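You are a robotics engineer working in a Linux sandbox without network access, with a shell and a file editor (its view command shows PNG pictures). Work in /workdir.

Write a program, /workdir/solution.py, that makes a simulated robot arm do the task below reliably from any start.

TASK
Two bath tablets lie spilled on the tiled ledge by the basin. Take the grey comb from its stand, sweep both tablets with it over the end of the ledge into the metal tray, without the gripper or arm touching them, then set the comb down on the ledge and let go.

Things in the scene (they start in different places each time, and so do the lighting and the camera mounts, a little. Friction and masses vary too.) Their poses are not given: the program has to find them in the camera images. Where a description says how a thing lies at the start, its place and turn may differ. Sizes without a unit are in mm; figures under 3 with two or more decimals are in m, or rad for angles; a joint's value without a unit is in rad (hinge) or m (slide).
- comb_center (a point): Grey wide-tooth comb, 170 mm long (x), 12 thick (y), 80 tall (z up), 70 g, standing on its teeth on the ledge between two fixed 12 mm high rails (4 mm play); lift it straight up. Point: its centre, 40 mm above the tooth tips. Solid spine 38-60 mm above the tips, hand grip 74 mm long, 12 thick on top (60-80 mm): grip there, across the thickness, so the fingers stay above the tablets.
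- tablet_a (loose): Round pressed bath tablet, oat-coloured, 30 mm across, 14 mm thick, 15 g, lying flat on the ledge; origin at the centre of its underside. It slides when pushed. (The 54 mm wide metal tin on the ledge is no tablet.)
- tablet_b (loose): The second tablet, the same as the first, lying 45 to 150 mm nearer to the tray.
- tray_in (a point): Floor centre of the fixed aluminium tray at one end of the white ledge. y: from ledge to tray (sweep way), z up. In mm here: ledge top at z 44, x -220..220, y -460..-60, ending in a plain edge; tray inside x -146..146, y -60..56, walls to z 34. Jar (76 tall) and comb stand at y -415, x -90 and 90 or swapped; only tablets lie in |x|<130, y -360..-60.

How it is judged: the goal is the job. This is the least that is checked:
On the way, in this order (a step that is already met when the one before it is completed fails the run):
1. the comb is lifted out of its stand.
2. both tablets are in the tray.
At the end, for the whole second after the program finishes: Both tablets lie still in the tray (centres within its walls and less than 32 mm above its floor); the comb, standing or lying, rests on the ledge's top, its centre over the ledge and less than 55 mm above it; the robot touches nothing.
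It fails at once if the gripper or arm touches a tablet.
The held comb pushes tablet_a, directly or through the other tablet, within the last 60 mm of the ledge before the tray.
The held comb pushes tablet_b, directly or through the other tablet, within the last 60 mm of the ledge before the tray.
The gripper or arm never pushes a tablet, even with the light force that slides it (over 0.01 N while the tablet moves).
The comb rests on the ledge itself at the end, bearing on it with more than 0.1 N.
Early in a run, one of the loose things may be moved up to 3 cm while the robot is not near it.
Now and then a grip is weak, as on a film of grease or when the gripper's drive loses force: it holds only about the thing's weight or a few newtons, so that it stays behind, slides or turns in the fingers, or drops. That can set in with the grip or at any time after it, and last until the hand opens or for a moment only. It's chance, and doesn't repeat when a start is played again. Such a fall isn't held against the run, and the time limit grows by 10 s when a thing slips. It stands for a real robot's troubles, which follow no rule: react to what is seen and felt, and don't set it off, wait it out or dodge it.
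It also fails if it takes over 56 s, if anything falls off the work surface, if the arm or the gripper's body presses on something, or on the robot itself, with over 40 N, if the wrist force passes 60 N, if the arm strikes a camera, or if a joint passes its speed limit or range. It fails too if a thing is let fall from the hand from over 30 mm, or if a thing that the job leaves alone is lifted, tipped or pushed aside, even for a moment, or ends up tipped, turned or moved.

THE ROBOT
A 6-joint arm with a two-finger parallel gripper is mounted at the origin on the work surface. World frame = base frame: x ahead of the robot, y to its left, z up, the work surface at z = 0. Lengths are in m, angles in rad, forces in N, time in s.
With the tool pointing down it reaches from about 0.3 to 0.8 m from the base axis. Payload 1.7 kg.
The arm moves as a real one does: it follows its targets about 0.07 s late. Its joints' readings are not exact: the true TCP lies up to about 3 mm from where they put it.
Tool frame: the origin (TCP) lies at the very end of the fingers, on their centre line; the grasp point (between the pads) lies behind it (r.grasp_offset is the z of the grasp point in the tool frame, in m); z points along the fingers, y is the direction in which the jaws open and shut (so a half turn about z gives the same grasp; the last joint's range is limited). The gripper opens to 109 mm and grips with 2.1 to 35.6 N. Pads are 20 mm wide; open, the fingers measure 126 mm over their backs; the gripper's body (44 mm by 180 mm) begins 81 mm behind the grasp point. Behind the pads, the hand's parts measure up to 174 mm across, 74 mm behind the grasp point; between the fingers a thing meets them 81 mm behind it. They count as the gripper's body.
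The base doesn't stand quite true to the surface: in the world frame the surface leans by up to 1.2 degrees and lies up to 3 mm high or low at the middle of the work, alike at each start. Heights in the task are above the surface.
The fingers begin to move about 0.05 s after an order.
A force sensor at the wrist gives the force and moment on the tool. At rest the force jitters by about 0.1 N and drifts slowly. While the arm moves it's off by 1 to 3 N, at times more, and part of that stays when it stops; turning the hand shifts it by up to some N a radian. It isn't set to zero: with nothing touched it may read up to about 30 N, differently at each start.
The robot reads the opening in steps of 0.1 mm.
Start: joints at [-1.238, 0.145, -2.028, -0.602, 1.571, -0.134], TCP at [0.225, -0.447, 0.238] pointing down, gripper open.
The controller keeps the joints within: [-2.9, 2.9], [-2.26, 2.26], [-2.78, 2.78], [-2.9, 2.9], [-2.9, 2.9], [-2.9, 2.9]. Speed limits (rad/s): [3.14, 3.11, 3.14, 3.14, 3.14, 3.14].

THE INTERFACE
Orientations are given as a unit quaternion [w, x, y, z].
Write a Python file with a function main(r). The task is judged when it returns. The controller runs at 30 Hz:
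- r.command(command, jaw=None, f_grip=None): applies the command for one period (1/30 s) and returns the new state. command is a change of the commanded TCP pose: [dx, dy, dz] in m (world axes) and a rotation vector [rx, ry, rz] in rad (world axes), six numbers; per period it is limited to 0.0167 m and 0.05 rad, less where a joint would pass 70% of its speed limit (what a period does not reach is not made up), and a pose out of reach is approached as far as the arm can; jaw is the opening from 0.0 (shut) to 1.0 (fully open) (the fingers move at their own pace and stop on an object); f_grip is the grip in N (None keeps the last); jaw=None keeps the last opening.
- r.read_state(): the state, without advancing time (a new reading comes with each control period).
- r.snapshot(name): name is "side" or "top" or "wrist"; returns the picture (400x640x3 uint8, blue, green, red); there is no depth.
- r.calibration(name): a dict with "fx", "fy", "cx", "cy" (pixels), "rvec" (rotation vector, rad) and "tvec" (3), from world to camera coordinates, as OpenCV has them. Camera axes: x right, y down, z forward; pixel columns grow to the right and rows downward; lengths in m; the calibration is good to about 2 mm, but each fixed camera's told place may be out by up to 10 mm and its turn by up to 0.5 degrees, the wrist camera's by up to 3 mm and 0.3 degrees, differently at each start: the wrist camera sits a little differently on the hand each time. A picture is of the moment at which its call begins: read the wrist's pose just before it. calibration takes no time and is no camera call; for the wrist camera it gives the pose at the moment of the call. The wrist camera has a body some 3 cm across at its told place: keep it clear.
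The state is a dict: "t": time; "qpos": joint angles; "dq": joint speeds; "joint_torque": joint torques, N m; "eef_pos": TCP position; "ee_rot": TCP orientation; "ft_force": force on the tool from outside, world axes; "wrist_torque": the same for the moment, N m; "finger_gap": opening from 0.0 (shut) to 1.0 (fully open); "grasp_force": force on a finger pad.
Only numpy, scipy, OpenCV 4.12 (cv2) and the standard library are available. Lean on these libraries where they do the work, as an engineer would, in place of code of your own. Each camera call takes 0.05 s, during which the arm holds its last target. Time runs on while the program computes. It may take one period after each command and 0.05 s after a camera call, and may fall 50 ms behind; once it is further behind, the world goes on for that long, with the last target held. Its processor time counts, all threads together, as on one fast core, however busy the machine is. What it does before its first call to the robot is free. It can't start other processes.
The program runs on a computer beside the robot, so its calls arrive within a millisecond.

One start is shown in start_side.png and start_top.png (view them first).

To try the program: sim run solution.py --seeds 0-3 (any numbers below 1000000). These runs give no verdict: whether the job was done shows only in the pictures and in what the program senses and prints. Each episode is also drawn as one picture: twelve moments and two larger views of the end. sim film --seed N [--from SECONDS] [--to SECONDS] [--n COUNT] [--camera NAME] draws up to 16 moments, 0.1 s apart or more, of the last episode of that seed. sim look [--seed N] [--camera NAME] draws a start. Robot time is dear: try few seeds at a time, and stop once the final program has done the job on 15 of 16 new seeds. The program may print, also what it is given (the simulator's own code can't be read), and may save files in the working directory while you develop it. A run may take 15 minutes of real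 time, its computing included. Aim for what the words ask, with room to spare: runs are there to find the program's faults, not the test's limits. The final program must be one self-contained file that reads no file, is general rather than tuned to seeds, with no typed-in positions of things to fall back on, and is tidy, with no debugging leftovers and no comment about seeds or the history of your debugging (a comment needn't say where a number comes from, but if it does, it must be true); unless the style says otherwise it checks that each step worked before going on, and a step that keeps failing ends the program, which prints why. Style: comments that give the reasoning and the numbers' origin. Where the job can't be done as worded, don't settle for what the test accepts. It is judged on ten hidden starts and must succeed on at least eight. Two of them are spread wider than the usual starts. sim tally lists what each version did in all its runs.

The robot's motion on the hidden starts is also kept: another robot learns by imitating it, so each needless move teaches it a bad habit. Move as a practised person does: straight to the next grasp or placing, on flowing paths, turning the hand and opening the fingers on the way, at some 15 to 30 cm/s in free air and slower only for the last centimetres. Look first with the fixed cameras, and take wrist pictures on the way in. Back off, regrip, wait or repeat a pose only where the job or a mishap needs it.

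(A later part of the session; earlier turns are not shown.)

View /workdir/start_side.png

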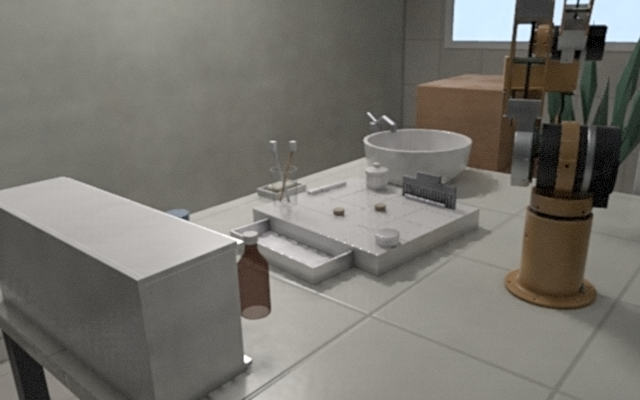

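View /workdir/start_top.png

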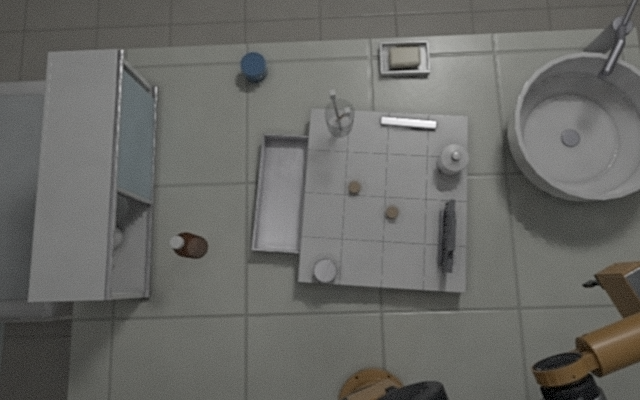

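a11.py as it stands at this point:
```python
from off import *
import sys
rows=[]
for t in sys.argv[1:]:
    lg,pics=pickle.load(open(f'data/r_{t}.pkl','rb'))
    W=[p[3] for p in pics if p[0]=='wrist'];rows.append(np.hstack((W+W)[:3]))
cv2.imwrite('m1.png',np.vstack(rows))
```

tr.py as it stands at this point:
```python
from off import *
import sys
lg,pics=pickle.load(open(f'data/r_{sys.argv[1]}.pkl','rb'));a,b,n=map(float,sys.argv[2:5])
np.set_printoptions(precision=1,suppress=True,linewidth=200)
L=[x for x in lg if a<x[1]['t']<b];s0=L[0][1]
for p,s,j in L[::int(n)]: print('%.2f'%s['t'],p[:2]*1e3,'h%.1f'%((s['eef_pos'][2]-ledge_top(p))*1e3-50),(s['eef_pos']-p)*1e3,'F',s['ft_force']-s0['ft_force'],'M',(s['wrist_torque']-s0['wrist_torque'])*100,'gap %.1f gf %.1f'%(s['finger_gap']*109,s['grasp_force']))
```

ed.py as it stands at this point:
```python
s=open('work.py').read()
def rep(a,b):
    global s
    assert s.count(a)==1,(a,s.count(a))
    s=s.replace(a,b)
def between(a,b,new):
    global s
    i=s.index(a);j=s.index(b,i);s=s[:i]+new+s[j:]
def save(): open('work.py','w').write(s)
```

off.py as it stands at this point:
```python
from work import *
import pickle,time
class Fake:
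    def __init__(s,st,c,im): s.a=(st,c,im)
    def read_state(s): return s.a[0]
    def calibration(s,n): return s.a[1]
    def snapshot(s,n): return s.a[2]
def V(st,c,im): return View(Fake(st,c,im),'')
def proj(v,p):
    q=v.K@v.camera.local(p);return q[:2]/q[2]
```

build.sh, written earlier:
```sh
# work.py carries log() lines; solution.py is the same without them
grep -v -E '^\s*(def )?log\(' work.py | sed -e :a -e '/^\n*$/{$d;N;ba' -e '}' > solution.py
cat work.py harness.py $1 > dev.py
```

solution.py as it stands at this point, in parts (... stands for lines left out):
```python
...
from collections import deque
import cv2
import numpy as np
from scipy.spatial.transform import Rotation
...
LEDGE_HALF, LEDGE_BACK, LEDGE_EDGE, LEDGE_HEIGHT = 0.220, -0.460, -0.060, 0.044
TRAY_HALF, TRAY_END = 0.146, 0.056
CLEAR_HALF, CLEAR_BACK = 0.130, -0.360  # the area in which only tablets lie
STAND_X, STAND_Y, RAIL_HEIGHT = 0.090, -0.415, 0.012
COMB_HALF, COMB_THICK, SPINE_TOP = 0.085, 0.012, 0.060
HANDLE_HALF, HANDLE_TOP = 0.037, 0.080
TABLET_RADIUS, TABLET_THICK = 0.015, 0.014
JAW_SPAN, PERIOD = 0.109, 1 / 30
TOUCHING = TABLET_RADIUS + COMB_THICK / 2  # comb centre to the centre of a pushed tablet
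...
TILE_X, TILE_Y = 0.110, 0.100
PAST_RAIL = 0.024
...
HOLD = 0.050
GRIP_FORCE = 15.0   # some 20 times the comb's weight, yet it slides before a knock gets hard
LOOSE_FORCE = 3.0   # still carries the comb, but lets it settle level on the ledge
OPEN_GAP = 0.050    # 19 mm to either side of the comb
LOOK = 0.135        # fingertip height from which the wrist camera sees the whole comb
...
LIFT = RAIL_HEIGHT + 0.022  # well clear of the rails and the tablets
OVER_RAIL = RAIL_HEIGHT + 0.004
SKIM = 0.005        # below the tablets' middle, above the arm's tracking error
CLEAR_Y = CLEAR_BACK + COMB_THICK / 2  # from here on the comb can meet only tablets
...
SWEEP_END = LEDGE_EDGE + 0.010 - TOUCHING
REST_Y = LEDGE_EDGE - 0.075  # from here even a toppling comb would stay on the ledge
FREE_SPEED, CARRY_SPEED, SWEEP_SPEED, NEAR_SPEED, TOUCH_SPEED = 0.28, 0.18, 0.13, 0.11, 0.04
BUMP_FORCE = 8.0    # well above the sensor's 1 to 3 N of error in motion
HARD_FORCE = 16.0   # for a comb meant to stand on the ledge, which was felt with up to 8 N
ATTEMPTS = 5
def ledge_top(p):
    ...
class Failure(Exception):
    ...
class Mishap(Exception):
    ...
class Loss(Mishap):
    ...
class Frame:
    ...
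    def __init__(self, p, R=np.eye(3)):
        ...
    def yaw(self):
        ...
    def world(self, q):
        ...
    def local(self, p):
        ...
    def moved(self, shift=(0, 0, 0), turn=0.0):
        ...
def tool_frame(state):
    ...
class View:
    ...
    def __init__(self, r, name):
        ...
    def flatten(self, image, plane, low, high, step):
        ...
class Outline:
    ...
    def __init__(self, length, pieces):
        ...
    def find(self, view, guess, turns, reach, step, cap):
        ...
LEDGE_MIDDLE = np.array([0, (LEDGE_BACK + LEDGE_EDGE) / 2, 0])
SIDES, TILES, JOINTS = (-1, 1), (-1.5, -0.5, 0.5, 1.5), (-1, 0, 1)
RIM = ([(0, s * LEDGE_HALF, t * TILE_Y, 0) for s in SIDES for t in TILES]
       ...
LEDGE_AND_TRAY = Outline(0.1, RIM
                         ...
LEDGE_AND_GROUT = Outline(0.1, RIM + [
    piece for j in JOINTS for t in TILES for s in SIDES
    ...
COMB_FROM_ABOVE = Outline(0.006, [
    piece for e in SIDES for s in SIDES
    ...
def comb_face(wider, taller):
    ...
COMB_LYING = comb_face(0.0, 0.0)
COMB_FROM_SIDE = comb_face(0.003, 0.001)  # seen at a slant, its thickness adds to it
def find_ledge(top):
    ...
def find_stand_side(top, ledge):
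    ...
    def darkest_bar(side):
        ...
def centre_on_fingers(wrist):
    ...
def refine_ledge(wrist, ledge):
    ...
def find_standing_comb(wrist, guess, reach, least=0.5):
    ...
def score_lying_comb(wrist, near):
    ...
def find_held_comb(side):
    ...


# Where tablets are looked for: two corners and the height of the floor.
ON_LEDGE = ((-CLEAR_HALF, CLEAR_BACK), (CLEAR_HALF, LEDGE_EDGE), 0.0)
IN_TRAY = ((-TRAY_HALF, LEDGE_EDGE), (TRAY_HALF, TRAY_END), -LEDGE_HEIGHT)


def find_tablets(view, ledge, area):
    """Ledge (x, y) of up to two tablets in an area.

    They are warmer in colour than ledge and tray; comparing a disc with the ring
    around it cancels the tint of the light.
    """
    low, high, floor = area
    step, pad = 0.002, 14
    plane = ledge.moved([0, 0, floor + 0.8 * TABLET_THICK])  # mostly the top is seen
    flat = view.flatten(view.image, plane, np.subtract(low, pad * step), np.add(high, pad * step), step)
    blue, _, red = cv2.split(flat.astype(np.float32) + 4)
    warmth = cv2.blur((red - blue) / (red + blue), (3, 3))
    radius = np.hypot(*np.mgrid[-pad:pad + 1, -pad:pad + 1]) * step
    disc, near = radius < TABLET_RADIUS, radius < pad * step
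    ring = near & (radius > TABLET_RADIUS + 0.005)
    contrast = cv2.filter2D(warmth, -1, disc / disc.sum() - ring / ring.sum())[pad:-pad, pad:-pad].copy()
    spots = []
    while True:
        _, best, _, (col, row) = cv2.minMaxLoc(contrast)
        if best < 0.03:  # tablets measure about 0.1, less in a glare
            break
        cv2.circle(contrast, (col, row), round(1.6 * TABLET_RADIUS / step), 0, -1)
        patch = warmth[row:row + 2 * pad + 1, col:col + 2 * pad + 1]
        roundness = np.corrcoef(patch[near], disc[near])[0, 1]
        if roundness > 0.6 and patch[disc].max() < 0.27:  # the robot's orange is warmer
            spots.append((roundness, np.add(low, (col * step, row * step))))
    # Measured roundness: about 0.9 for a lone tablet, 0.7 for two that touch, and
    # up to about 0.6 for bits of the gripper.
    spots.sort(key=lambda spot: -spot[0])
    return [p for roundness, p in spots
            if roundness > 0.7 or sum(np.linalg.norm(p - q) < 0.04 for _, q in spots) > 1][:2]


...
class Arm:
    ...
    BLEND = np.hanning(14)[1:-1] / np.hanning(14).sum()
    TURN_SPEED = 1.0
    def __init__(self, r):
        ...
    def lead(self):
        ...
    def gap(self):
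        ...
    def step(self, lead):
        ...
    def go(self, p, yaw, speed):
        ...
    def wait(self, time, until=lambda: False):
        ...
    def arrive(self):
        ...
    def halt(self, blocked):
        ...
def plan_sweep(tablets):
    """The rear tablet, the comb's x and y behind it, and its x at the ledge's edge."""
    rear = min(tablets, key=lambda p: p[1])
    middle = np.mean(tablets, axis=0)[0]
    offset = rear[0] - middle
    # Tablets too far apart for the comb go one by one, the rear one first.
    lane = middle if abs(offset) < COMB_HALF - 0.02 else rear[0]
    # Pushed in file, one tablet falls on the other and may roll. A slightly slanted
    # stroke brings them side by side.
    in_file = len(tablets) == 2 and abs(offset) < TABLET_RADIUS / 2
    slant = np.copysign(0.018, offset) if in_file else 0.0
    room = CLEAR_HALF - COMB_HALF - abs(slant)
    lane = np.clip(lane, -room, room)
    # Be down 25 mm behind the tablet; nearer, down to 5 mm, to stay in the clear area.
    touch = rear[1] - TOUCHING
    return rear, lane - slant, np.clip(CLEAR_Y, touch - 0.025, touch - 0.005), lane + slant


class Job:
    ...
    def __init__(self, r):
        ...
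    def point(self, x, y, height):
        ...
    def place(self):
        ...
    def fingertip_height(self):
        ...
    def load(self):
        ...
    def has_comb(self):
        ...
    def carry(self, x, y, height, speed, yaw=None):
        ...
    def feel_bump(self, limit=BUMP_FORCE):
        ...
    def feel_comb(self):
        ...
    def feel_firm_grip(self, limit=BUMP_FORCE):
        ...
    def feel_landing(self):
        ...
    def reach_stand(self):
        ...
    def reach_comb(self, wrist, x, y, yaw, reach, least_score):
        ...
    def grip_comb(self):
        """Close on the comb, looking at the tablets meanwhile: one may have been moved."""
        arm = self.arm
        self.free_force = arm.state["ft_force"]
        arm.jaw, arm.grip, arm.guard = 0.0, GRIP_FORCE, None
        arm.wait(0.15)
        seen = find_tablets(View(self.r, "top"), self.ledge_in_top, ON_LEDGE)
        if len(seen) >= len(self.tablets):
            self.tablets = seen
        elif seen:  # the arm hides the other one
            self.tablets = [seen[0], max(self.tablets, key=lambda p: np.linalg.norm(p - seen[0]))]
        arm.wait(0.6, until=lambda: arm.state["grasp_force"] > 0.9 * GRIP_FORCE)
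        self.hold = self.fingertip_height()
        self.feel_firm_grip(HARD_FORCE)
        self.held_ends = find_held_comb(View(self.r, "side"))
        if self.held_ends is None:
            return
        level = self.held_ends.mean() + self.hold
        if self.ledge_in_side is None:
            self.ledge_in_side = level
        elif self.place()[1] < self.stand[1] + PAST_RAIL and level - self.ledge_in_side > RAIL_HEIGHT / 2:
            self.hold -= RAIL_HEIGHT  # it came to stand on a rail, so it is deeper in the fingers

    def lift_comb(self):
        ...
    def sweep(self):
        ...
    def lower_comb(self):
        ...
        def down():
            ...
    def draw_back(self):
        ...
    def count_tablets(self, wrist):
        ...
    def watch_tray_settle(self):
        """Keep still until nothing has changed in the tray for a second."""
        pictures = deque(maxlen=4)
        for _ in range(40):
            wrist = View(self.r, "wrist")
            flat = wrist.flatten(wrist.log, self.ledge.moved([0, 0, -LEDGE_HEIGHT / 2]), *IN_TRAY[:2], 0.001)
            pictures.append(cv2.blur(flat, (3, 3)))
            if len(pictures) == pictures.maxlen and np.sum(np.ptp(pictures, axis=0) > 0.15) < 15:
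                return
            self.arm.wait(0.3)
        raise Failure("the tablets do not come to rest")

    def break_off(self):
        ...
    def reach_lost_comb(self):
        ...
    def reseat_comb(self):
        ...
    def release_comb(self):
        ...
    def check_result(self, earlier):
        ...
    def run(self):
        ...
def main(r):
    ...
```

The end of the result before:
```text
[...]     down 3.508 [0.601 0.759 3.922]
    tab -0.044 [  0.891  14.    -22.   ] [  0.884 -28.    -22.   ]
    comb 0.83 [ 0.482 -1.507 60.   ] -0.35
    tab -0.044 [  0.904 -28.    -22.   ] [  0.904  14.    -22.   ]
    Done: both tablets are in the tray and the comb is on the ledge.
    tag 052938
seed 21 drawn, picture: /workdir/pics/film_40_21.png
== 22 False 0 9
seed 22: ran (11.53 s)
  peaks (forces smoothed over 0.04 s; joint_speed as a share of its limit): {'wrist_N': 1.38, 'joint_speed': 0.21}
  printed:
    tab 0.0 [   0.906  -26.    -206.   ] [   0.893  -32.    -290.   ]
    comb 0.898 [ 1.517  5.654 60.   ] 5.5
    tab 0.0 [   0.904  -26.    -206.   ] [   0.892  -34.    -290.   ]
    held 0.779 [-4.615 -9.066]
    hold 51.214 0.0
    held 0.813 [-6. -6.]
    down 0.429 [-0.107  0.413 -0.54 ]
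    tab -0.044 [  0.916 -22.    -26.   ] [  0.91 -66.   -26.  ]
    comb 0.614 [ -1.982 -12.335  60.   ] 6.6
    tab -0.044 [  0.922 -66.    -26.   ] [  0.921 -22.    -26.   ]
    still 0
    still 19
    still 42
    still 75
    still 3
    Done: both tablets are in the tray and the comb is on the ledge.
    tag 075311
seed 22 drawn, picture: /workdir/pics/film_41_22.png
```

```bash
cd /workdir; python3 a11.py 075311; python3 tr.py 075311 6.8 9.2 2 | cut -c1-140
```

View /workdir/m1.png

```text
6.82 [521.1 122.1] h7.2 [-0.8  1.   0.9] F [0. 0. 0.] M [0. 0. 0.] gap 12.0 gf 15.0
6.88 [521.2 118.8] h7.2 [-0.8  4.   0.7] F [-0.3  0.5 -0.2] M [6.1 0.7 0.7] gap 12.0 gf 15.0
6.95 [521.5 112.1] h7.1 [-0.5  7.8  0.4] F [0.5 1.1 0.1] M [ 8.4  1.6 -1.3] gap 12.0 gf 15.0
7.02 [521.9 102.4] h7.3 [ 0.3 10.7  0.1] F [ 0.8  0.9 -0.7] M [ 7.3 -2.8 -0.4] gap 12.0 gf 15.0
7.08 [522.4  91. ] h7.5 [ 0.2 11.5 -0.2] F [ 0.1  0.1 -0.7] M [ 3.2 -0.4  0.1] gap 12.0 gf 15.0
7.15 [522.9  79.7] h8.2 [ 0.2 10.6 -0. ] F [-0.2 -0.2  1. ] M [1.1 1.  1.4] gap 12.0 gf 3.0
7.22 [523.3  70. ] h8.9 [0.4 8.5 0.7] F [-0.5 -0.5 -0.1] M [-2.  -1.   0.3] gap 12.0 gf 3.0
7.28 [523.6  63.3] h9.3 [0.7 5.1 1.8] F [ 0.4 -0.5  0.3] M [-4.7 -0.7  1.9] gap 12.0 gf 3.0
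7.35 [523.8  60. ] h9.1 [0.9 1.4 3.4] F [-0.3 -1.  -0.4] M [-6.5 -0.2 -0.3] gap 12.0 gf 3.0
7.42 [523.8  59.1] h9.2 [ 1.5 -0.9  5.6] F [ 0.1 -0.6  0.1] M [-3.9  2.3  1.1] gap 12.0 gf 3.0
7.48 [523.8  59.1] h7.7 [ 1.7 -1.3  6. ] F [-0.2  0.4  0.2] M [ 4.1 -0.9  0.5] gap 12.0 gf 3.0
7.55 [523.8  59.1] h4.9 [ 1.1 -1.3  4.2] F [-0.7  0.3  0.1] M [2.  0.1 0.6] gap 12.0 gf 3.0
7.62 [523.8  59.1] h2.4 [ 0.5 -1.3  2.1] F [-0.3  0.1 -0.2] M [0.1 2.2 1.8] gap 12.0 gf 3.0
7.73 [523.8  59.1] h1.1 [ 0.2 -1.3  0.9] F [-0.1  0.3 -0.1] M [0.5 0.  0.2] gap 12.0 gf 3.0
7.80 [523.8  59.1] h1.2 [ 0.4 -1.3  1. ] F [-0.1  0.4  0.5] M [ 1.  -0.6  1. ] gap 15.4 gf 0.0
7.87 [523.8  59.1] h1.3 [ 0.4 -1.3  1. ] F [-0.2  0.2  0.5] M [1.6 0.3 0.7] gap 24.2 gf 0.0
7.93 [523.8  59.1] h1.3 [ 0.4 -1.3  0.7] F [-0.2  0.2  0.5] M [-0.7 -0.9  0.7] gap 34.1 gf 0.0
8.00 [523.8  59.1] h1.3 [ 0.4 -1.3 -1.2] F [-0.4  0.3  0.5] M [1.6 0.9 0.6] gap 44.3 gf 0.0
8.07 [523.8  59.1] h1.8 [ 0.1 -1.1 -5.8] F [0.1 0.5 0.6] M [ 0.5 -3.  -0.1] gap 48.6 gf 0.0
8.13 [523.8  59.1] h4.0 [ -2.5  -0.9 -12.3] F [-0.2  0.7 -0.2] M [1.1 2.4 0.8] gap 49.7 gf 0.0
8.20 [523.8  59.1] h11.7 [ -3.6  -0.7 -15.8] F [-0.8  0.3  0.1] M [ 0.4  1.  -0.9] gap 49.9 gf 0.0
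8.27 [523.8  59.1] h23.8 [ -2.9  -0.7 -15.8] F [0.6 0.3 0.7] M [ 0.1  0.2 -0.2] gap 49.9 gf 0.0
8.33 [523.8  59.1] h37.3 [ -2.   -0.7 -14.4] F [ 0.4  0.3 -0.2] M [0.6 0.1 1.5] gap 49.9 gf 0.0
8.40 [523.8  59.1] h50.4 [ -1.5  -0.7 -13.1] F [-0.1  0.1  0.3] M [0.3 0.2 1.1] gap 49.9 gf 0.0
8.47 [523.8  59.1] h62.6 [ -1.2  -0.7 -11. ] F [-0.  -0.2  0.3] M [ 0.   1.  -0.1] gap 49.9 gf 0.0
8.53 [523.8  59.1] h73.4 [-0.8 -0.7 -7.3] F [-0.4 -0.2  0.8] M [-0.7  1.3 -0.1] gap 49.9 gf 0.0
8.60 [523.8  59.1] h81.1 [-0.3 -0.7 -2.9] F [-0.3  0.4  1.3] M [-0.8 -0.4 -1.4] gap 49.9 gf 0.0
8.67 [523.8  59.1] h84.7 [-0.2 -0.6 -0.3] F [0.3 0.8 1. ] M [1.2 0.2 1.1] gap 49.9 gf 0.0
8.73 [523.8  59.1] h85.0 [-0.4 -0.6  0. ] F [-0.2  0.2  0.3] M [ 2.2 -1.1  1.1] gap 49.9 gf 0.0
8.90 [523.8  59.1] h85.0 [-0.5 -0.6  0. ] F [-0.3 -0.1  0.6] M [-0.5  0.9  2.1] gap 49.9 gf 0.0
8.97 [523.8  59.1] h85.2 [-0.3 -0.5  0.2] F [0.1 0.1 0.3] M [0.9 1.  2.3] gap 49.9 gf 0.0
9.03 [523.8  59.1] h85.3 [-0.1 -0.5  0.3] F [-0.2  0.3  0.3] M [ 0.5  0.6 -0.8] gap 49.9 gf 0.0
9.10 [523.8  59.1] h85.4 [-0.1 -0.5  0.4] F [-0.2  0.1  0.5] M [0.6 0.9 0.9] gap 49.9 gf 0.0
```

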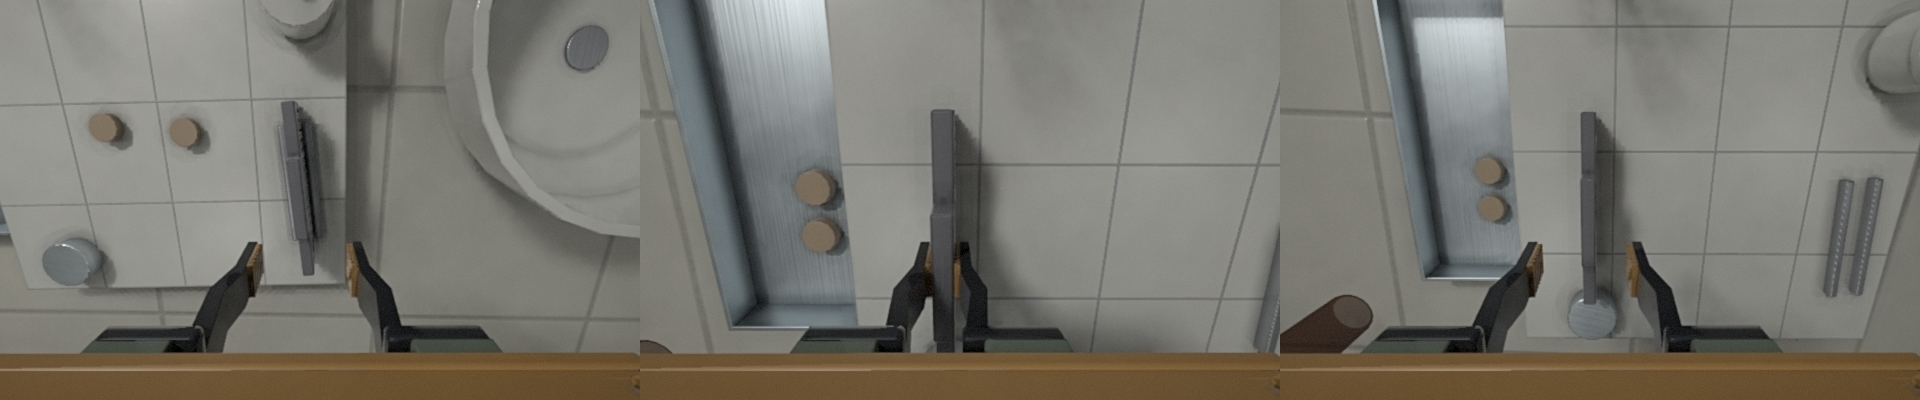

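```bash
cd /workdir; python3 - <<'E'
from ed import *
rep("    room = CLEAR_HALF - COMB_HALF - abs(slant)","    room = CLEAR_HALF - COMB_HALF - abs(slant) - 0.008  # 8 mm to spare beside the clear area")
rep("self.place()[1] < self.stand[1] + PAST_RAIL and level","self.place()[1] < CLEAR_Y and level")
rep('''def find_tablets(view, ledge, area):''','''def warmth_of(image, smoothing):
    """Red against blue, which does not depend on brightness."""
    blue, _, red = cv2.split(image.astype(np.float32) + 4)
    return cv2.blur((red - blue) / (red + blue), (smoothing, smoothing))


def find_tablets(view, ledge, area):''')
between("    blue, _, red = cv2.split(flat","    radius = np.hypot","    warmth = warmth_of(flat, 3)\n")
between("            flat = wrist.flatten(wrist.log, self.ledge.moved","                return\n",'''            flat = wrist.flatten(wrist.image, self.ledge.moved([0, 0, -LEDGE_HEIGHT / 2]), *IN_TRAY[:2], 0.001)
            pictures.append(warmth_of(flat, 5))
            changed = np.sum(np.ptp(pictures, axis=0) > 0.04)  # in square mm; a tablet covers 700
            log('still',changed)
            if len(pictures) == pictures.maxlen and changed < 15:
''')
rep('"""Keep still until nothing has changed in the tray for a second."""','"""Keep still until the tray is quiet for a second: a tablet may roll on its rim."""')
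save()
E
sh build.sh; python3 - <<'E'
from off import *
import work
work.log=lambda *a:None
lg,pics=pickle.load(open('data/r_075311.pkl','rb'));l=refine_ledge(V(*pics[1][1:]),find_ledge(V(*pics[0][1:])))
P=[]
for p in pics[-5:]:
    w=V(*p[1:]);P.append(warmth_of(w.flatten(w.image,l.moved([0,0,-.022]),*IN_TRAY[:2],.001),5))
print((np.ptp(P,axis=0)>.04).sum(),np.ptp(P,axis=0).max(),[(np.abs(P[0]-np.roll(P[1],k,1))>.04).sum() for k in(1,2,3,4)])
E
cat solution.py
```

```text
0 0.039638042 [np.int64(13), np.int64(242), np.int64(635), np.int64(902)]
"""Sweep two bath tablets off the ledge into the tray with the comb.

The top camera finds the ledge, the comb's stand and the tablets. A wrist picture
on the way in then places comb and ledge relative to the hand, and the side
camera, which sees the comb's face, tells whether it stays put in the fingers.

Ledge coordinates are the task's tray coordinates (y is the sweep way), but with
z counted from the ledge's top. Units are m, rad, N and s.
"""
from collections import deque

import cv2
import numpy as np
from scipy.spatial.transform import Rotation

cv2.setNumThreads(1)  # the time of all threads is charged, so more gain nothing

# Sizes from the task description.
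LEDGE_HALF, LEDGE_BACK, LEDGE_EDGE, LEDGE_HEIGHT = 0.220, -0.460, -0.060, 0.044
TRAY_HALF, TRAY_END = 0.146, 0.056
CLEAR_HALF, CLEAR_BACK = 0.130, -0.360  # the area in which only tablets lie
STAND_X, STAND_Y, RAIL_HEIGHT = 0.090, -0.415, 0.012
COMB_HALF, COMB_THICK, SPINE_TOP = 0.085, 0.012, 0.060
HANDLE_HALF, HANDLE_TOP = 0.037, 0.080
TABLET_RADIUS, TABLET_THICK = 0.015, 0.014
JAW_SPAN, PERIOD = 0.109, 1 / 30
TOUCHING = TABLET_RADIUS + COMB_THICK / 2  # comb centre to the centre of a pushed tablet

# Read off the pictures: the ledge has 4 x 4 equal tiles, and a rail is about 6 mm
# wide, so the comb is past it after 20 mm; 4 mm are added to be sure.
TILE_X, TILE_Y = 0.110, 0.100
PAST_RAIL = 0.024

# Fingertips above the tooth tips: the pads' middle, 11.5 mm higher, is on the hand
# grip, and the comb can slide 30 mm before it leaves the fingers.
HOLD = 0.050
GRIP_FORCE = 15.0   # some 20 times the comb's weight, yet it slides before a knock gets hard
LOOSE_FORCE = 3.0   # still carries the comb, but lets it settle level on the ledge
OPEN_GAP = 0.050    # 19 mm to either side of the comb
LOOK = 0.135        # fingertip height from which the wrist camera sees the whole comb
# Heights of the tooth tips above the ledge.
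LIFT = RAIL_HEIGHT + 0.022  # well clear of the rails and the tablets
OVER_RAIL = RAIL_HEIGHT + 0.004
SKIM = 0.005        # below the tablets' middle, above the arm's tracking error
CLEAR_Y = CLEAR_BACK + COMB_THICK / 2  # from here on the comb can meet only tablets
# The sweep ends with a tablet's centre 10 mm past the edge and the comb still over
# the ledge, so that it cannot slip into the tray.
SWEEP_END = LEDGE_EDGE + 0.010 - TOUCHING
REST_Y = LEDGE_EDGE - 0.075  # from here even a toppling comb would stay on the ledge
FREE_SPEED, CARRY_SPEED, SWEEP_SPEED, NEAR_SPEED, TOUCH_SPEED = 0.28, 0.18, 0.13, 0.11, 0.04
BUMP_FORCE = 8.0    # well above the sensor's 1 to 3 N of error in motion
HARD_FORCE = 16.0   # for a comb meant to stand on the ledge, which was felt with up to 8 N
ATTEMPTS = 5


def ledge_top(p):
    """World height of the ledge's top under p.

    The base's lean is alike at each start, so it was measured once: this plane
    fits twelve fingertip touches on the ledge to about 0.1 mm.
    """
    return 0.0513 - 0.0005 * p[0] - 0.0042 * p[1]


class Failure(Exception):
    """The job cannot go on; the message says why."""


class Mishap(Exception):
    """The comb slipped or met something; a new grip may mend it."""


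class Loss(Mishap):
    """The comb has left the fingers and must be looked for."""


# ------------------------------------------------------------------ geometry

class Frame:
    """A rigid frame: origin p and axes R in the world."""

    def __init__(self, p, R=np.eye(3)):
        self.p, self.R = np.array(p, float), R

    @property
    def yaw(self):
        return np.arctan2(self.R[1, 0], self.R[0, 0])

    def world(self, q):
        return self.p + self.R @ q

    def local(self, p):
        return (p - self.p) @ self.R

    def moved(self, shift=(0, 0, 0), turn=0.0):
        """Shifted along its own axes, then turned about its own z."""
        c, s = np.cos(turn), np.sin(turn)
        return Frame(self.world(shift), self.R @ [[c, -s, 0], [s, c, 0], [0, 0, 1]])


def tool_frame(state):
    return Frame(state["eef_pos"], Rotation.from_quat(np.roll(state["ee_rot"], -1)).as_matrix())


class View:
    """One picture, with the poses of the camera and the tool at its moment."""

    def __init__(self, r, name):
        self.tool = tool_frame(r.read_state())
        c = r.calibration(name)
        self.image = r.snapshot(name)
        self.K = np.array([[c["fx"], 0, c["cx"]], [0, c["fy"], c["cy"]], [0, 0, 1]])
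        R = Rotation.from_rotvec(np.ravel(c["rvec"])).as_matrix().T
        self.camera = Frame(-R @ np.ravel(c["tvec"]), R)
        self.grey = cv2.cvtColor(self.image, cv2.COLOR_BGR2GRAY)
        # In log brightness an edge is as strong in shade as in full light.
        self.log = np.log(self.grey.astype(np.float32) + 8)

    def flatten(self, image, plane, low, high, step):
        """The image as it lies on plane's xy, from corner low to corner high."""
        low = np.asarray(low)
        size = np.rint((high - low) / step).astype(int) + 1
        axes = self.camera.R.T @ plane.R[:, :2] * step
        H = self.K @ np.column_stack([axes, self.camera.local(plane.world([*low, 0]))])
        return cv2.warpPerspective(image, H, tuple(size), borderMode=cv2.BORDER_REPLICATE,
                                   flags=cv2.INTER_LINEAR | cv2.WARP_INVERSE_MAP)


# ---------------------------------------------------------------- perception

class Outline:
    """A flat shape as straight edge pieces of one length, to be found in a view.

    A piece is (axis, x, y, sign): its middle, the axis across it, and whether the
    picture gets lighter (1), darker (-1) or either (0) along that axis.
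    """

    def __init__(self, length, pieces):
        self.length, self.pieces = length, pieces
        self.extent = np.abs([p[1:3] for p in pieces]).max(axis=0) + length / 2

    def find(self, view, guess, turns, reach, step, cap):
        """Best (score, frame) within reach (x, y) of guess, over turns in degrees.

        Gradients are capped at cap (log brightness per m) so that one glint
        cannot outvote the rest; the score is 1 if every piece reaches the cap.
        """
        kx, ky = k = np.ceil(np.divide(reach, step)).astype(int)
        nx, ny = n = np.ceil(self.extent / step).astype(int) + k
        run = int(self.length / step) | 1
        best = (-np.inf, guess)
        for turn in np.radians(turns):
            plane = guess.moved(turn=turn)
            flat = view.flatten(view.log, plane, -n * step, n * step, step)
            slopes = [np.tanh(cv2.blur(cv2.Sobel(flat, -1, *order, scale=1 / (8 * step * cap)), box))
                      for order, box in (((1, 0), (1, run)), ((0, 1), (run, 1)))]
            votes = np.zeros((2 * ky + 1, 2 * kx + 1), np.float32)
            for axis, x, y, sign in self.pieces:
                col, row = nx + round(x / step), ny + round(y / step)
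                slope = slopes[axis][row - ky:row + ky + 1, col - kx:col + kx + 1]
                votes += sign * slope if sign else np.abs(slope)
            _, score, _, peak = cv2.minMaxLoc(votes / len(self.pieces))
            if score > best[0]:
                best = (score, plane.moved([*((peak - k) * step), 0]))
        return best


# The ledge's shapes are drawn about its middle, so that a turn does not shift them.
LEDGE_MIDDLE = np.array([0, (LEDGE_BACK + LEDGE_EDGE) / 2, 0])
SIDES, TILES, JOINTS = (-1, 1), (-1.5, -0.5, 0.5, 1.5), (-1, 0, 1)
RIM = ([(0, s * LEDGE_HALF, t * TILE_Y, 0) for s in SIDES for t in TILES]
       + [(1, t * TILE_X, s * 2 * TILE_Y, 0) for s in SIDES for t in TILES])
LEDGE_AND_TRAY = Outline(0.1, RIM
                         + [(0, s * TRAY_HALF, -LEDGE_MIDDLE[1], 0) for s in SIDES]
                         + [(1, x, TRAY_END - LEDGE_MIDDLE[1], 0) for x in (-0.1, 0, 0.1)])
# A grout line is dark: two opposite edges, 2 mm to either side of it.
LEDGE_AND_GROUT = Outline(0.1, RIM + [
    piece for j in JOINTS for t in TILES for s in SIDES
    for piece in ((0, j * TILE_X + s * 0.002, t * TILE_Y, s),
                  (1, t * TILE_X, j * TILE_Y + s * 0.002, s))])
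# The top of the spine from above: only its last 14 mm stand clear of the rails
# and their shadows, dark on the white ledge.
COMB_FROM_ABOVE = Outline(0.006, [
    piece for e in SIDES for s in SIDES
    for piece in ((0, e * COMB_HALF, s * COMB_THICK / 4, e),
                  (1, e * 0.081, s * COMB_THICK / 2, s), (1, e * 0.074, s * COMB_THICK / 2, s))])


def comb_face(wider, taller):
    """The comb's dark face, y up from the tooth tips, with a margin all round."""
    return Outline(0.016, [
        piece for s in SIDES
        for piece in (*[(0, s * (COMB_HALF + wider), y, s) for y in (0.020, 0.036, 0.052)],
                      *[(1, s * x, SPINE_TOP + taller, 1) for x in (0.055, 0.075)],
                      (0, s * (HANDLE_HALF + wider), 0.071, s),
                      (1, s * 0.029, HANDLE_TOP + taller, 1), (1, s * 0.077, -taller, -1))])


COMB_LYING = comb_face(0.0, 0.0)
COMB_FROM_SIDE = comb_face(0.003, 0.001)  # seen at a slant, its thickness adds to it


def find_ledge(top):
    """The ledge's frame as the top camera sees it, searched around the image centre."""
    eye, axis = top.camera.p, top.camera.R[:, 2]
    middle = Frame(eye + axis * (ledge_top(eye) - eye[2]) / axis[2])
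    _, middle = LEDGE_AND_TRAY.find(top, middle, np.arange(-44, 45, 2), (0.25, 0.3), 0.005, 12)
    middle.p[2] = ledge_top(middle.p)
    score, middle = LEDGE_AND_TRAY.find(top, middle, np.linspace(-1.5, 1.5, 11), (0.01, 0.01), 0.002, 20)
    if score < 0.45:
        raise Failure("the top camera does not show the ledge")
    return middle.moved(-LEDGE_MIDDLE)


def find_stand_side(top, ledge):
    """Sign of the stand's x: the comb is a long dark bar, the jar round and white."""
    def darkest_bar(side):
        plane = ledge.moved([side * STAND_X, STAND_Y, SPINE_TOP / 2])
        flat = top.flatten(top.log, plane, (-0.07, -0.06), (0.07, 0.06), 0.002)
        # Rows within 20 mm of the stand's line, against the open ledge before them.
        contrast = np.median(flat[50:], axis=0) - cv2.blur(flat, (3, 7))[20:41].min(axis=0)
        return np.percentile(contrast, 25)
    return max(SIDES, key=darkest_bar)


def centre_on_fingers(wrist):
    """Take out the wrist camera's sideways error, which may exceed the rails' play."""
    # The fingers' near side: half a pad's width from the centre line, 8 mm up from the tips.
    tips = Frame(wrist.tool.world([0.01, 0, -0.008]), wrist.tool.R[:, [1, 2, 0]])
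    half, step = OPEN_GAP / 2 + 0.015, 0.00025
    slope = np.gradient(wrist.flatten(wrist.log, tips, (-half, -0.005), (half, 0.005), step).mean(axis=0))
    # The backs of the dark fingers, in the outer 12 mm, lie evenly about the centre line.
    n = round(0.012 / step)
    error = (slope[:n].argmin() - slope[::-1][:n].argmax()) * step / 2
    wrist.camera.p -= error * wrist.tool.R[:, 1]


def refine_ledge(wrist, ledge):
    """The ledge relative to the hand; the top camera may have it 2 cm out."""
    score, middle = LEDGE_AND_GROUT.find(wrist, ledge.moved(LEDGE_MIDDLE), (-0.8, -0.4, 0, 0.4, 0.8),
                                         (0.026, 0.026), 0.002, 30)
    if score < 0.1:
        raise Failure("the wrist camera does not show the ledge where the top camera did")
    return middle.moved(-LEDGE_MIDDLE)


def find_standing_comb(wrist, guess, reach, least=0.5):
    """Frame at the tooth tips of the upright comb near guess, or None."""
    up = np.array([0, 0, SPINE_TOP])
    _, spine = COMB_FROM_ABOVE.find(wrist, guess.moved(up), np.arange(-16, 16, 0.7), reach, 0.001, 70)
    score, spine = COMB_FROM_ABOVE.find(wrist, spine, np.linspace(-1, 1, 9), (0.002, 0.002), 0.0005, 120)
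    return spine.moved(-up) if score > least else None  # it measured about 0.7 and more


def score_lying_comb(wrist, near):
    """How well a comb that has fallen flat, to either side of near, fits the picture."""
    turns = np.arange(-24, 25, 1.5)
    score, _ = COMB_LYING.find(wrist, near, np.r_[turns, turns + 180], (0.07, 0.08), 0.002, 50)
    return score


def find_held_comb(side):
    """Heights of the held comb's two ends relative to the hand, or None if unclear.

    They include the side camera's own error, so only their change has a meaning.
    """
    face = Frame(side.tool.world([0, 0, HOLD]), side.tool.R @ [[1, 0, 0], [0, 0, 1], [0, -1, 0]])
    score, comb = COMB_FROM_SIDE.find(side, face, np.arange(-18, 19, 1.5), (0.03, 0.045), 0.001, 35)
    ends = np.array([face.local(comb.world([s * COMB_HALF, 0, 0]))[1] for s in SIDES])
    return ends if score > 0.42 else None  # measured 0.45 and more, least before the basin


# Where tablets are looked for: two corners and the height of the floor.
ON_LEDGE = ((-CLEAR_HALF, CLEAR_BACK), (CLEAR_HALF, LEDGE_EDGE), 0.0)
IN_TRAY = ((-TRAY_HALF, LEDGE_EDGE), (TRAY_HALF, TRAY_END), -LEDGE_HEIGHT)


def warmth_of(image, smoothing):
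    """Red against blue, which does not depend on brightness."""
    blue, _, red = cv2.split(image.astype(np.float32) + 4)
    return cv2.blur((red - blue) / (red + blue), (smoothing, smoothing))


def find_tablets(view, ledge, area):
    """Ledge (x, y) of up to two tablets in an area.

    They are warmer in colour than ledge and tray; comparing a disc with the ring
    around it cancels the tint of the light.
    """
    low, high, floor = area
    step, pad = 0.002, 14
    plane = ledge.moved([0, 0, floor + 0.8 * TABLET_THICK])  # mostly the top is seen
    flat = view.flatten(view.image, plane, np.subtract(low, pad * step), np.add(high, pad * step), step)
    warmth = warmth_of(flat, 3)
    radius = np.hypot(*np.mgrid[-pad:pad + 1, -pad:pad + 1]) * step
    disc, near = radius < TABLET_RADIUS, radius < pad * step
    ring = near & (radius > TABLET_RADIUS + 0.005)
    contrast = cv2.filter2D(warmth, -1, disc / disc.sum() - ring / ring.sum())[pad:-pad, pad:-pad].copy()
    spots = []
    while True:
        _, best, _, (col, row) = cv2.minMaxLoc(contrast)
        if best < 0.03:  # tablets measure about 0.1, less in a glare
            break
        cv2.circle(contrast, (col, row), round(1.6 * TABLET_RADIUS / step), 0, -1)
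        patch = warmth[row:row + 2 * pad + 1, col:col + 2 * pad + 1]
        roundness = np.corrcoef(patch[near], disc[near])[0, 1]
        if roundness > 0.6 and patch[disc].max() < 0.27:  # the robot's orange is warmer
            spots.append((roundness, np.add(low, (col * step, row * step))))
    # Measured roundness: about 0.9 for a lone tablet, 0.7 for two that touch, and
    # up to about 0.6 for bits of the gripper.
    spots.sort(key=lambda spot: -spot[0])
    return [p for roundness, p in spots
            if roundness > 0.7 or sum(np.linalg.norm(p - q) < 0.04 for _, q in spots) > 1][:2]


# -------------------------------------------------------------------- motion

class Arm:
    """Moves the downward-pointing tool on flowing paths. Poses are (x, y, z, yaw).

    A lead point runs along straight lines; the tool is sent to a weighted mean
< truncated lines 323-388 >
...or the comb go one by one, the rear one first.
    lane = middle if abs(offset) < COMB_HALF - 0.02 else rear[0]
    # Pushed in file, one tablet falls on the other and may roll. A slightly slanted
    # stroke brings them side by side.
    in_file = len(tablets) == 2 and abs(offset) < TABLET_RADIUS / 2
    slant = np.copysign(0.018, offset) if in_file else 0.0
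    room = CLEAR_HALF - COMB_HALF - abs(slant) - 0.008  # 8 mm to spare beside the clear area
    lane = np.clip(lane, -room, room)
    # Be down 25 mm behind the tablet; nearer, down to 5 mm, to stay in the clear area.
    touch = rear[1] - TOUCHING
    return rear, lane - slant, np.clip(CLEAR_Y, touch - 0.025, touch - 0.005), lane + slant


class Job:
    """The steps of the task, and what is known of the scene between them."""

    def __init__(self, r):
        self.r = r
        top = View(r, "top")
        # Each camera keeps its own frame of the ledge, so that its calibration error
        # drops out of ledge coordinates. The hand moves in the wrist camera's.
        self.ledge = self.ledge_in_top = find_ledge(top)
        self.tablets = find_tablets(top, self.ledge, ON_LEDGE)
        if len(self.tablets) < 2:
            raise Failure("the top camera does not show two tablets on the ledge")
        self.stand = (find_stand_side(top, self.ledge) * STAND_X, STAND_Y, self.ledge.yaw)
        self.arm = Arm(r)
        self.free_force = self.arm.state["ft_force"]
        self.hold = HOLD          # fingertips above the tooth tips, as gripped
        self.held_ends = None     # the comb as the side camera saw it in the fresh grip
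        self.ledge_in_side = None  # apparent height there of a comb standing on the ledge

    def point(self, x, y, height):
        """World point at a height above the ledge."""
        p = self.ledge.world([x, y, 0])
        return np.array([p[0], p[1], ledge_top(p) + height])

    def place(self):
        """Ledge x, y and tooth tip height to which the comb is bound."""
        p = self.arm.lead[:3]
        return (*self.ledge.local(p)[:2], p[2] - ledge_top(p) - self.hold)

    def fingertip_height(self):
        p = self.arm.state["eef_pos"]
        return p[2] - ledge_top(p)

    def load(self):
        """Force on the hand since it was last known to be free."""
        return self.arm.state["ft_force"] - self.free_force

    def has_comb(self):
        return COMB_THICK - 0.003 < self.arm.gap < 2 * COMB_THICK  # it may lean in a weak grip

    def carry(self, x, y, height, speed, yaw=None):
        self.arm.go(self.point(x, y, height + self.hold), self.ledge.yaw if yaw is None else yaw, speed)

    # Guards, run after each control period.

    def feel_bump(self, limit=BUMP_FORCE):
        if np.linalg.norm(self.load()) > limit:
            raise Mishap("unexpected contact")

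    def feel_comb(self):
        if not self.has_comb():
            raise Loss("the comb is not between the fingers")

    def feel_firm_grip(self, limit=BUMP_FORCE):
        self.feel_comb()
        self.feel_bump(limit)
        if self.arm.state["grasp_force"] < GRIP_FORCE / 2 or self.arm.gap > COMB_THICK + 0.002:
            raise Mishap("the grip is weak")

    def feel_landing(self):
        self.feel_comb()
        self.feel_bump(HARD_FORCE)

    # Steps.

    def reach_stand(self):
        """Go to the comb in its stand, with a wrist picture as the path bends down."""
        x, y, yaw = self.stand
        self.arm.jaw = OPEN_GAP
        self.arm.go(self.point(x, y, LOOK + 0.04), yaw, FREE_SPEED)
        self.arm.go(self.point(x, y, LOOK), yaw, SWEEP_SPEED)
        self.reach_comb(View(self.r, "wrist"), x, y, yaw, (0.045, 0.025), 0.5)

    def reach_comb(self, wrist, x, y, yaw, reach, least_score):
        """Come down around the comb, which stands within reach of ledge (x, y)."""
        arm = self.arm
        centre_on_fingers(wrist)
        self.ledge = refine_ledge(wrist, self.ledge)
        guess = Frame(self.point(x, y, 0)).moved(turn=yaw)
        comb = find_standing_comb(wrist, guess, reach, least_score)
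        if comb is None:
            raise Failure("the wrist camera shows no upright comb")
        x, y, _ = self.ledge.local(comb.p)
        if y < self.stand[1] + PAST_RAIL - 0.006:  # between the rails, not before them
            self.stand = (x, y, comb.yaw)
        self.free_force, arm.guard = arm.state["ft_force"], self.feel_bump
        arm.jaw = 3 * COMB_THICK  # enough now, and the basin's rim can be close behind the stand
        arm.go(self.point(x, y, HANDLE_TOP + 0.015), comb.yaw, SWEEP_SPEED)
        arm.go(self.point(x, y, HOLD), comb.yaw, NEAR_SPEED)
        arm.wait(0.25)  # the tool covers the rest before the fingers have closed

    def grip_comb(self):
        """Close on the comb, looking at the tablets meanwhile: one may have been moved."""
        arm = self.arm
        self.free_force = arm.state["ft_force"]
        arm.jaw, arm.grip, arm.guard = 0.0, GRIP_FORCE, None
        arm.wait(0.15)
        seen = find_tablets(View(self.r, "top"), self.ledge_in_top, ON_LEDGE)
        if len(seen) >= len(self.tablets):
            self.tablets = seen
        elif seen:  # the arm hides the other one
            self.tablets = [seen[0], max(self.tablets, key=lambda p: np.linalg.norm(p - seen[0]))]
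        arm.wait(0.6, until=lambda: arm.state["grasp_force"] > 0.9 * GRIP_FORCE)
        self.hold = self.fingertip_height()
        self.feel_firm_grip(HARD_FORCE)
        self.held_ends = find_held_comb(View(self.r, "side"))
        if self.held_ends is None:
            return
        level = self.held_ends.mean() + self.hold
        if self.ledge_in_side is None:
            self.ledge_in_side = level
        elif self.place()[1] < CLEAR_Y and level - self.ledge_in_side > RAIL_HEIGHT / 2:
            self.hold -= RAIL_HEIGHT  # it came to stand on a rail, so it is deeper in the fingers

    def lift_comb(self):
        """Lift straight up, and see that the comb came along before going sideways."""
        x, y, _ = self.place()
        self.arm.guard = lambda: self.feel_firm_grip(HARD_FORCE)
        self.carry(x, y, LIFT, NEAR_SPEED, self.arm.lead[3])
        self.arm.wait(0.2)
        self.arm.guard = self.feel_firm_grip
        ends = find_held_comb(View(self.r, "side"))
        if ends is None or self.held_ends is None:
            return  # a comb left behind still shows, as the fingers shut above it
        slide = self.held_ends - ends
        if slide.mean() > 0.020:
            raise Loss("the comb stayed behind")
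        if slide.max() > 0.010:  # about twice the fit's scatter
            raise Mishap("the comb slid in the fingers")

    def sweep(self):
        """Bring the comb behind the tablets and push them over the edge."""
        self.arm.guard = self.feel_firm_grip
        rear, lane, start, end_lane = plan_sweep(self.tablets)
        x, y, _ = self.place()
        if y > rear[1] or (y > start and abs(rear[0] - x) > COMB_HALF - TABLET_RADIUS):
            # The tablet is behind or beside the comb: go back over it.
            self.lift_comb()
            self.carry(lane, start, LIFT, CARRY_SPEED)
            self.carry(lane, start, SKIM, NEAR_SPEED)
        else:
            if y < self.stand[1] + PAST_RAIL / 2:
                # Arc over the rail and come down early: a comb that slides then meets
                # the ledge before it can leave the fingers.
                self.lift_comb()
                self.carry(x, y + PAST_RAIL + 0.004, OVER_RAIL, CARRY_SPEED, self.arm.lead[3])
            else:  # gripped anew on the open ledge
                self.carry(x, y, SKIM, TOUCH_SPEED, self.arm.lead[3])
            if y < min(CLEAR_Y, start):
                # The jar is some 50 mm from the comb's end: go mostly forward until past it.
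                self.carry(x + np.clip(lane - x, -0.02, 0.02), min(CLEAR_Y, start), 2 * SKIM, CARRY_SPEED)
            if y < start:
                self.carry(lane, start, SKIM, CARRY_SPEED)
        self.carry(end_lane, SWEEP_END, SKIM, SWEEP_SPEED)
        self.arm.arrive()

    def lower_comb(self):
        """Stand the comb on the ledge, loosely held so that it levels itself."""
        arm = self.arm
        x, y, _ = self.place()
        arm.grip, arm.guard = LOOSE_FORCE, self.feel_landing
        self.carry(x, y, -0.001, TOUCH_SPEED, arm.lead[3])  # the arm tends to stop 1 mm high

        def down():
            # The height alone will do for a grip too weak to pass on any force.
            height = self.fingertip_height() - self.hold
            return height < 0.0005 or (height < SKIM and self.load()[2] > 3.0)

        arm.wait(0.25)
        if not arm.wait(1.0, until=down):
            raise Mishap("the comb does not come down")
        arm.guard = None

    def draw_back(self):
        """Come back from the edge and stand the comb on the ledge, still held."""
        self.arm.guard = self.feel_comb
        x, _, _ = self.place()
        self.carry(x, REST_Y, SKIM + 0.003, CARRY_SPEED)
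        self.lower_comb()

    def count_tablets(self, wrist):
        """Note the tablets still on the ledge; return those seen in the tray."""
        in_tray = find_tablets(wrist, self.ledge, IN_TRAY)
        self.tablets = []
        if len(in_tray) < 2:
            top = View(self.r, "top")
            in_tray = max(in_tray, find_tablets(top, self.ledge_in_top, IN_TRAY), key=len)
            self.tablets = (find_tablets(wrist, self.ledge, ON_LEDGE)
                            or find_tablets(top, self.ledge_in_top, ON_LEDGE))[:2 - len(in_tray)]
        return in_tray

    def watch_tray_settle(self):
        """Keep still until the tray is quiet for a second: a tablet may roll on its rim."""
        pictures = deque(maxlen=4)
        for _ in range(40):
            wrist = View(self.r, "wrist")
            flat = wrist.flatten(wrist.image, self.ledge.moved([0, 0, -LEDGE_HEIGHT / 2]), *IN_TRAY[:2], 0.001)
            pictures.append(warmth_of(flat, 5))
            changed = np.sum(np.ptp(pictures, axis=0) > 0.04)  # in square mm; a tablet covers 700
            if len(pictures) == pictures.maxlen and changed < 15:
                return
            self.arm.wait(0.3)
        raise Failure("the tablets do not come to rest")

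    def break_off(self):
        """Stop after a mishap, and note how far the tablets have been pushed."""
        self.arm.halt(blocked=np.linalg.norm(self.load()) > BUMP_FORCE)
        x, y, height = self.place()
        for tablet in self.tablets:
            if height < TABLET_THICK and abs(tablet[0] - x) < COMB_HALF:
                tablet[1] = max(tablet[1], y + TOUCHING)

    def reach_lost_comb(self):
        """Open, rise and look for the comb around the place where it was lost."""
        arm = self.arm
        x, y, height = self.place()
        yaw = arm.lead[3]
        if self.load()[2] > 3.0:  # fingers that rest on the comb would drag it over as they open
            self.carry(x, y, height + 0.012, TOUCH_SPEED, yaw)
        arm.jaw = OPEN_GAP
        arm.go(self.point(x, y, LOOK), yaw, CARRY_SPEED)
        arm.arrive()
        wrist = View(self.r, "wrist")
        # Parts of a fallen comb fit the upright outline with up to 0.67, so ask for more.
        lying = score_lying_comb(wrist, Frame(self.point(x, y, COMB_THICK), self.ledge.R))
        self.reach_comb(wrist, x, y, yaw, (0.05, 0.04), max(0.68, lying))

    def reseat_comb(self):
        """Stand a comb that is still in the fingers on the ledge, ready for a new grip."""
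        arm = self.arm
        self.hold = min(self.hold, HOLD)
        x, y, height = self.place()
        arm.grip, arm.guard = LOOSE_FORCE, self.feel_landing
        stand_x, stand_y, stand_yaw = self.stand
        low = min(height, OVER_RAIL)
        # Dragging would tip a comb that has slid down, so move it only off a rail.
        self.carry(x, y, low, NEAR_SPEED, arm.lead[3])
        if y < stand_y + PAST_RAIL / 2:
            self.carry(stand_x, stand_y, low, TOUCH_SPEED, stand_yaw)
        elif y < stand_y + PAST_RAIL:
            self.carry(x, stand_y + PAST_RAIL + 0.002, low, TOUCH_SPEED, stand_yaw)
        self.lower_comb()
        # Open for a fresh grip; 5 mm to a side still keeps the comb from toppling.
        arm.jaw = COMB_THICK + 0.010
        arm.wait(0.35)

    def release_comb(self):
        """Let go and rise clear."""
        arm = self.arm
        x, y, _ = self.place()
        arm.jaw = OPEN_GAP
        if not arm.wait(1.0, until=lambda: arm.gap > COMB_THICK + 0.008):
            raise Failure("the fingers do not open")
        arm.go(self.point(x, y, LOOK), self.ledge.yaw, CARRY_SPEED)
        arm.arrive()

    def check_result(self, earlier):
        """See from the raised hand that the comb stayed and the tablets lie still."""
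        wrist = View(self.r, "wrist")
        x, y, _ = self.place()
        if find_standing_comb(wrist, Frame(self.point(x, y, 0), self.ledge.R), (0.03, 0.015)) is None:
            print("The comb was let go on the ledge, but is not seen standing there.")
        now = self.count_tablets(wrist)
        # 5 mm allows for the scatter between two viewpoints.
        if sum(any(np.linalg.norm(p - q) < 0.005 for q in earlier) for p in now) == 2:
            return
        self.watch_tray_settle()
        if max(len(earlier), len(now)) < 2 and len(self.count_tablets(View(self.r, "wrist"))) < 2:
            raise Failure("fewer than two tablets are seen in the tray")

    def run(self):
        approach = self.reach_stand  # the next way to get the open fingers around the comb
        for attempt in range(1, ATTEMPTS + 1):
            approached = False
            try:
                approach()
                approached = True
                self.grip_comb()
                self.sweep()
                self.draw_back()
            except Mishap as mishap:
                print(f"At {self.arm.state['t']:.1f} s: {mishap}.")
                self.break_off()
                # Reseating is done by feel; if the approach itself went wrong, look again.
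                in_hand = approached and self.has_comb() and not isinstance(mishap, Loss)
                approach = self.reseat_comb if in_hand else self.reach_lost_comb
                continue
            in_tray = self.count_tablets(View(self.r, "wrist"))
            if not self.tablets or attempt == ATTEMPTS:
                self.release_comb()
                self.check_result(in_tray)
                return
            print(f"At {self.arm.state['t']:.1f} s: a tablet is still on the ledge.")
            approach = self.reseat_comb  # the comb may have sat wrongly in the fingers
        raise Failure(f"the comb could not be handled in {ATTEMPTS} attempts")


def main(r):
    try:
        Job(r).run()
    except Failure as reason:
        print(f"Stopped: {reason}.")
    else:
        print("Done: both tablets are in the tray and the comb is on the ledge.")
```

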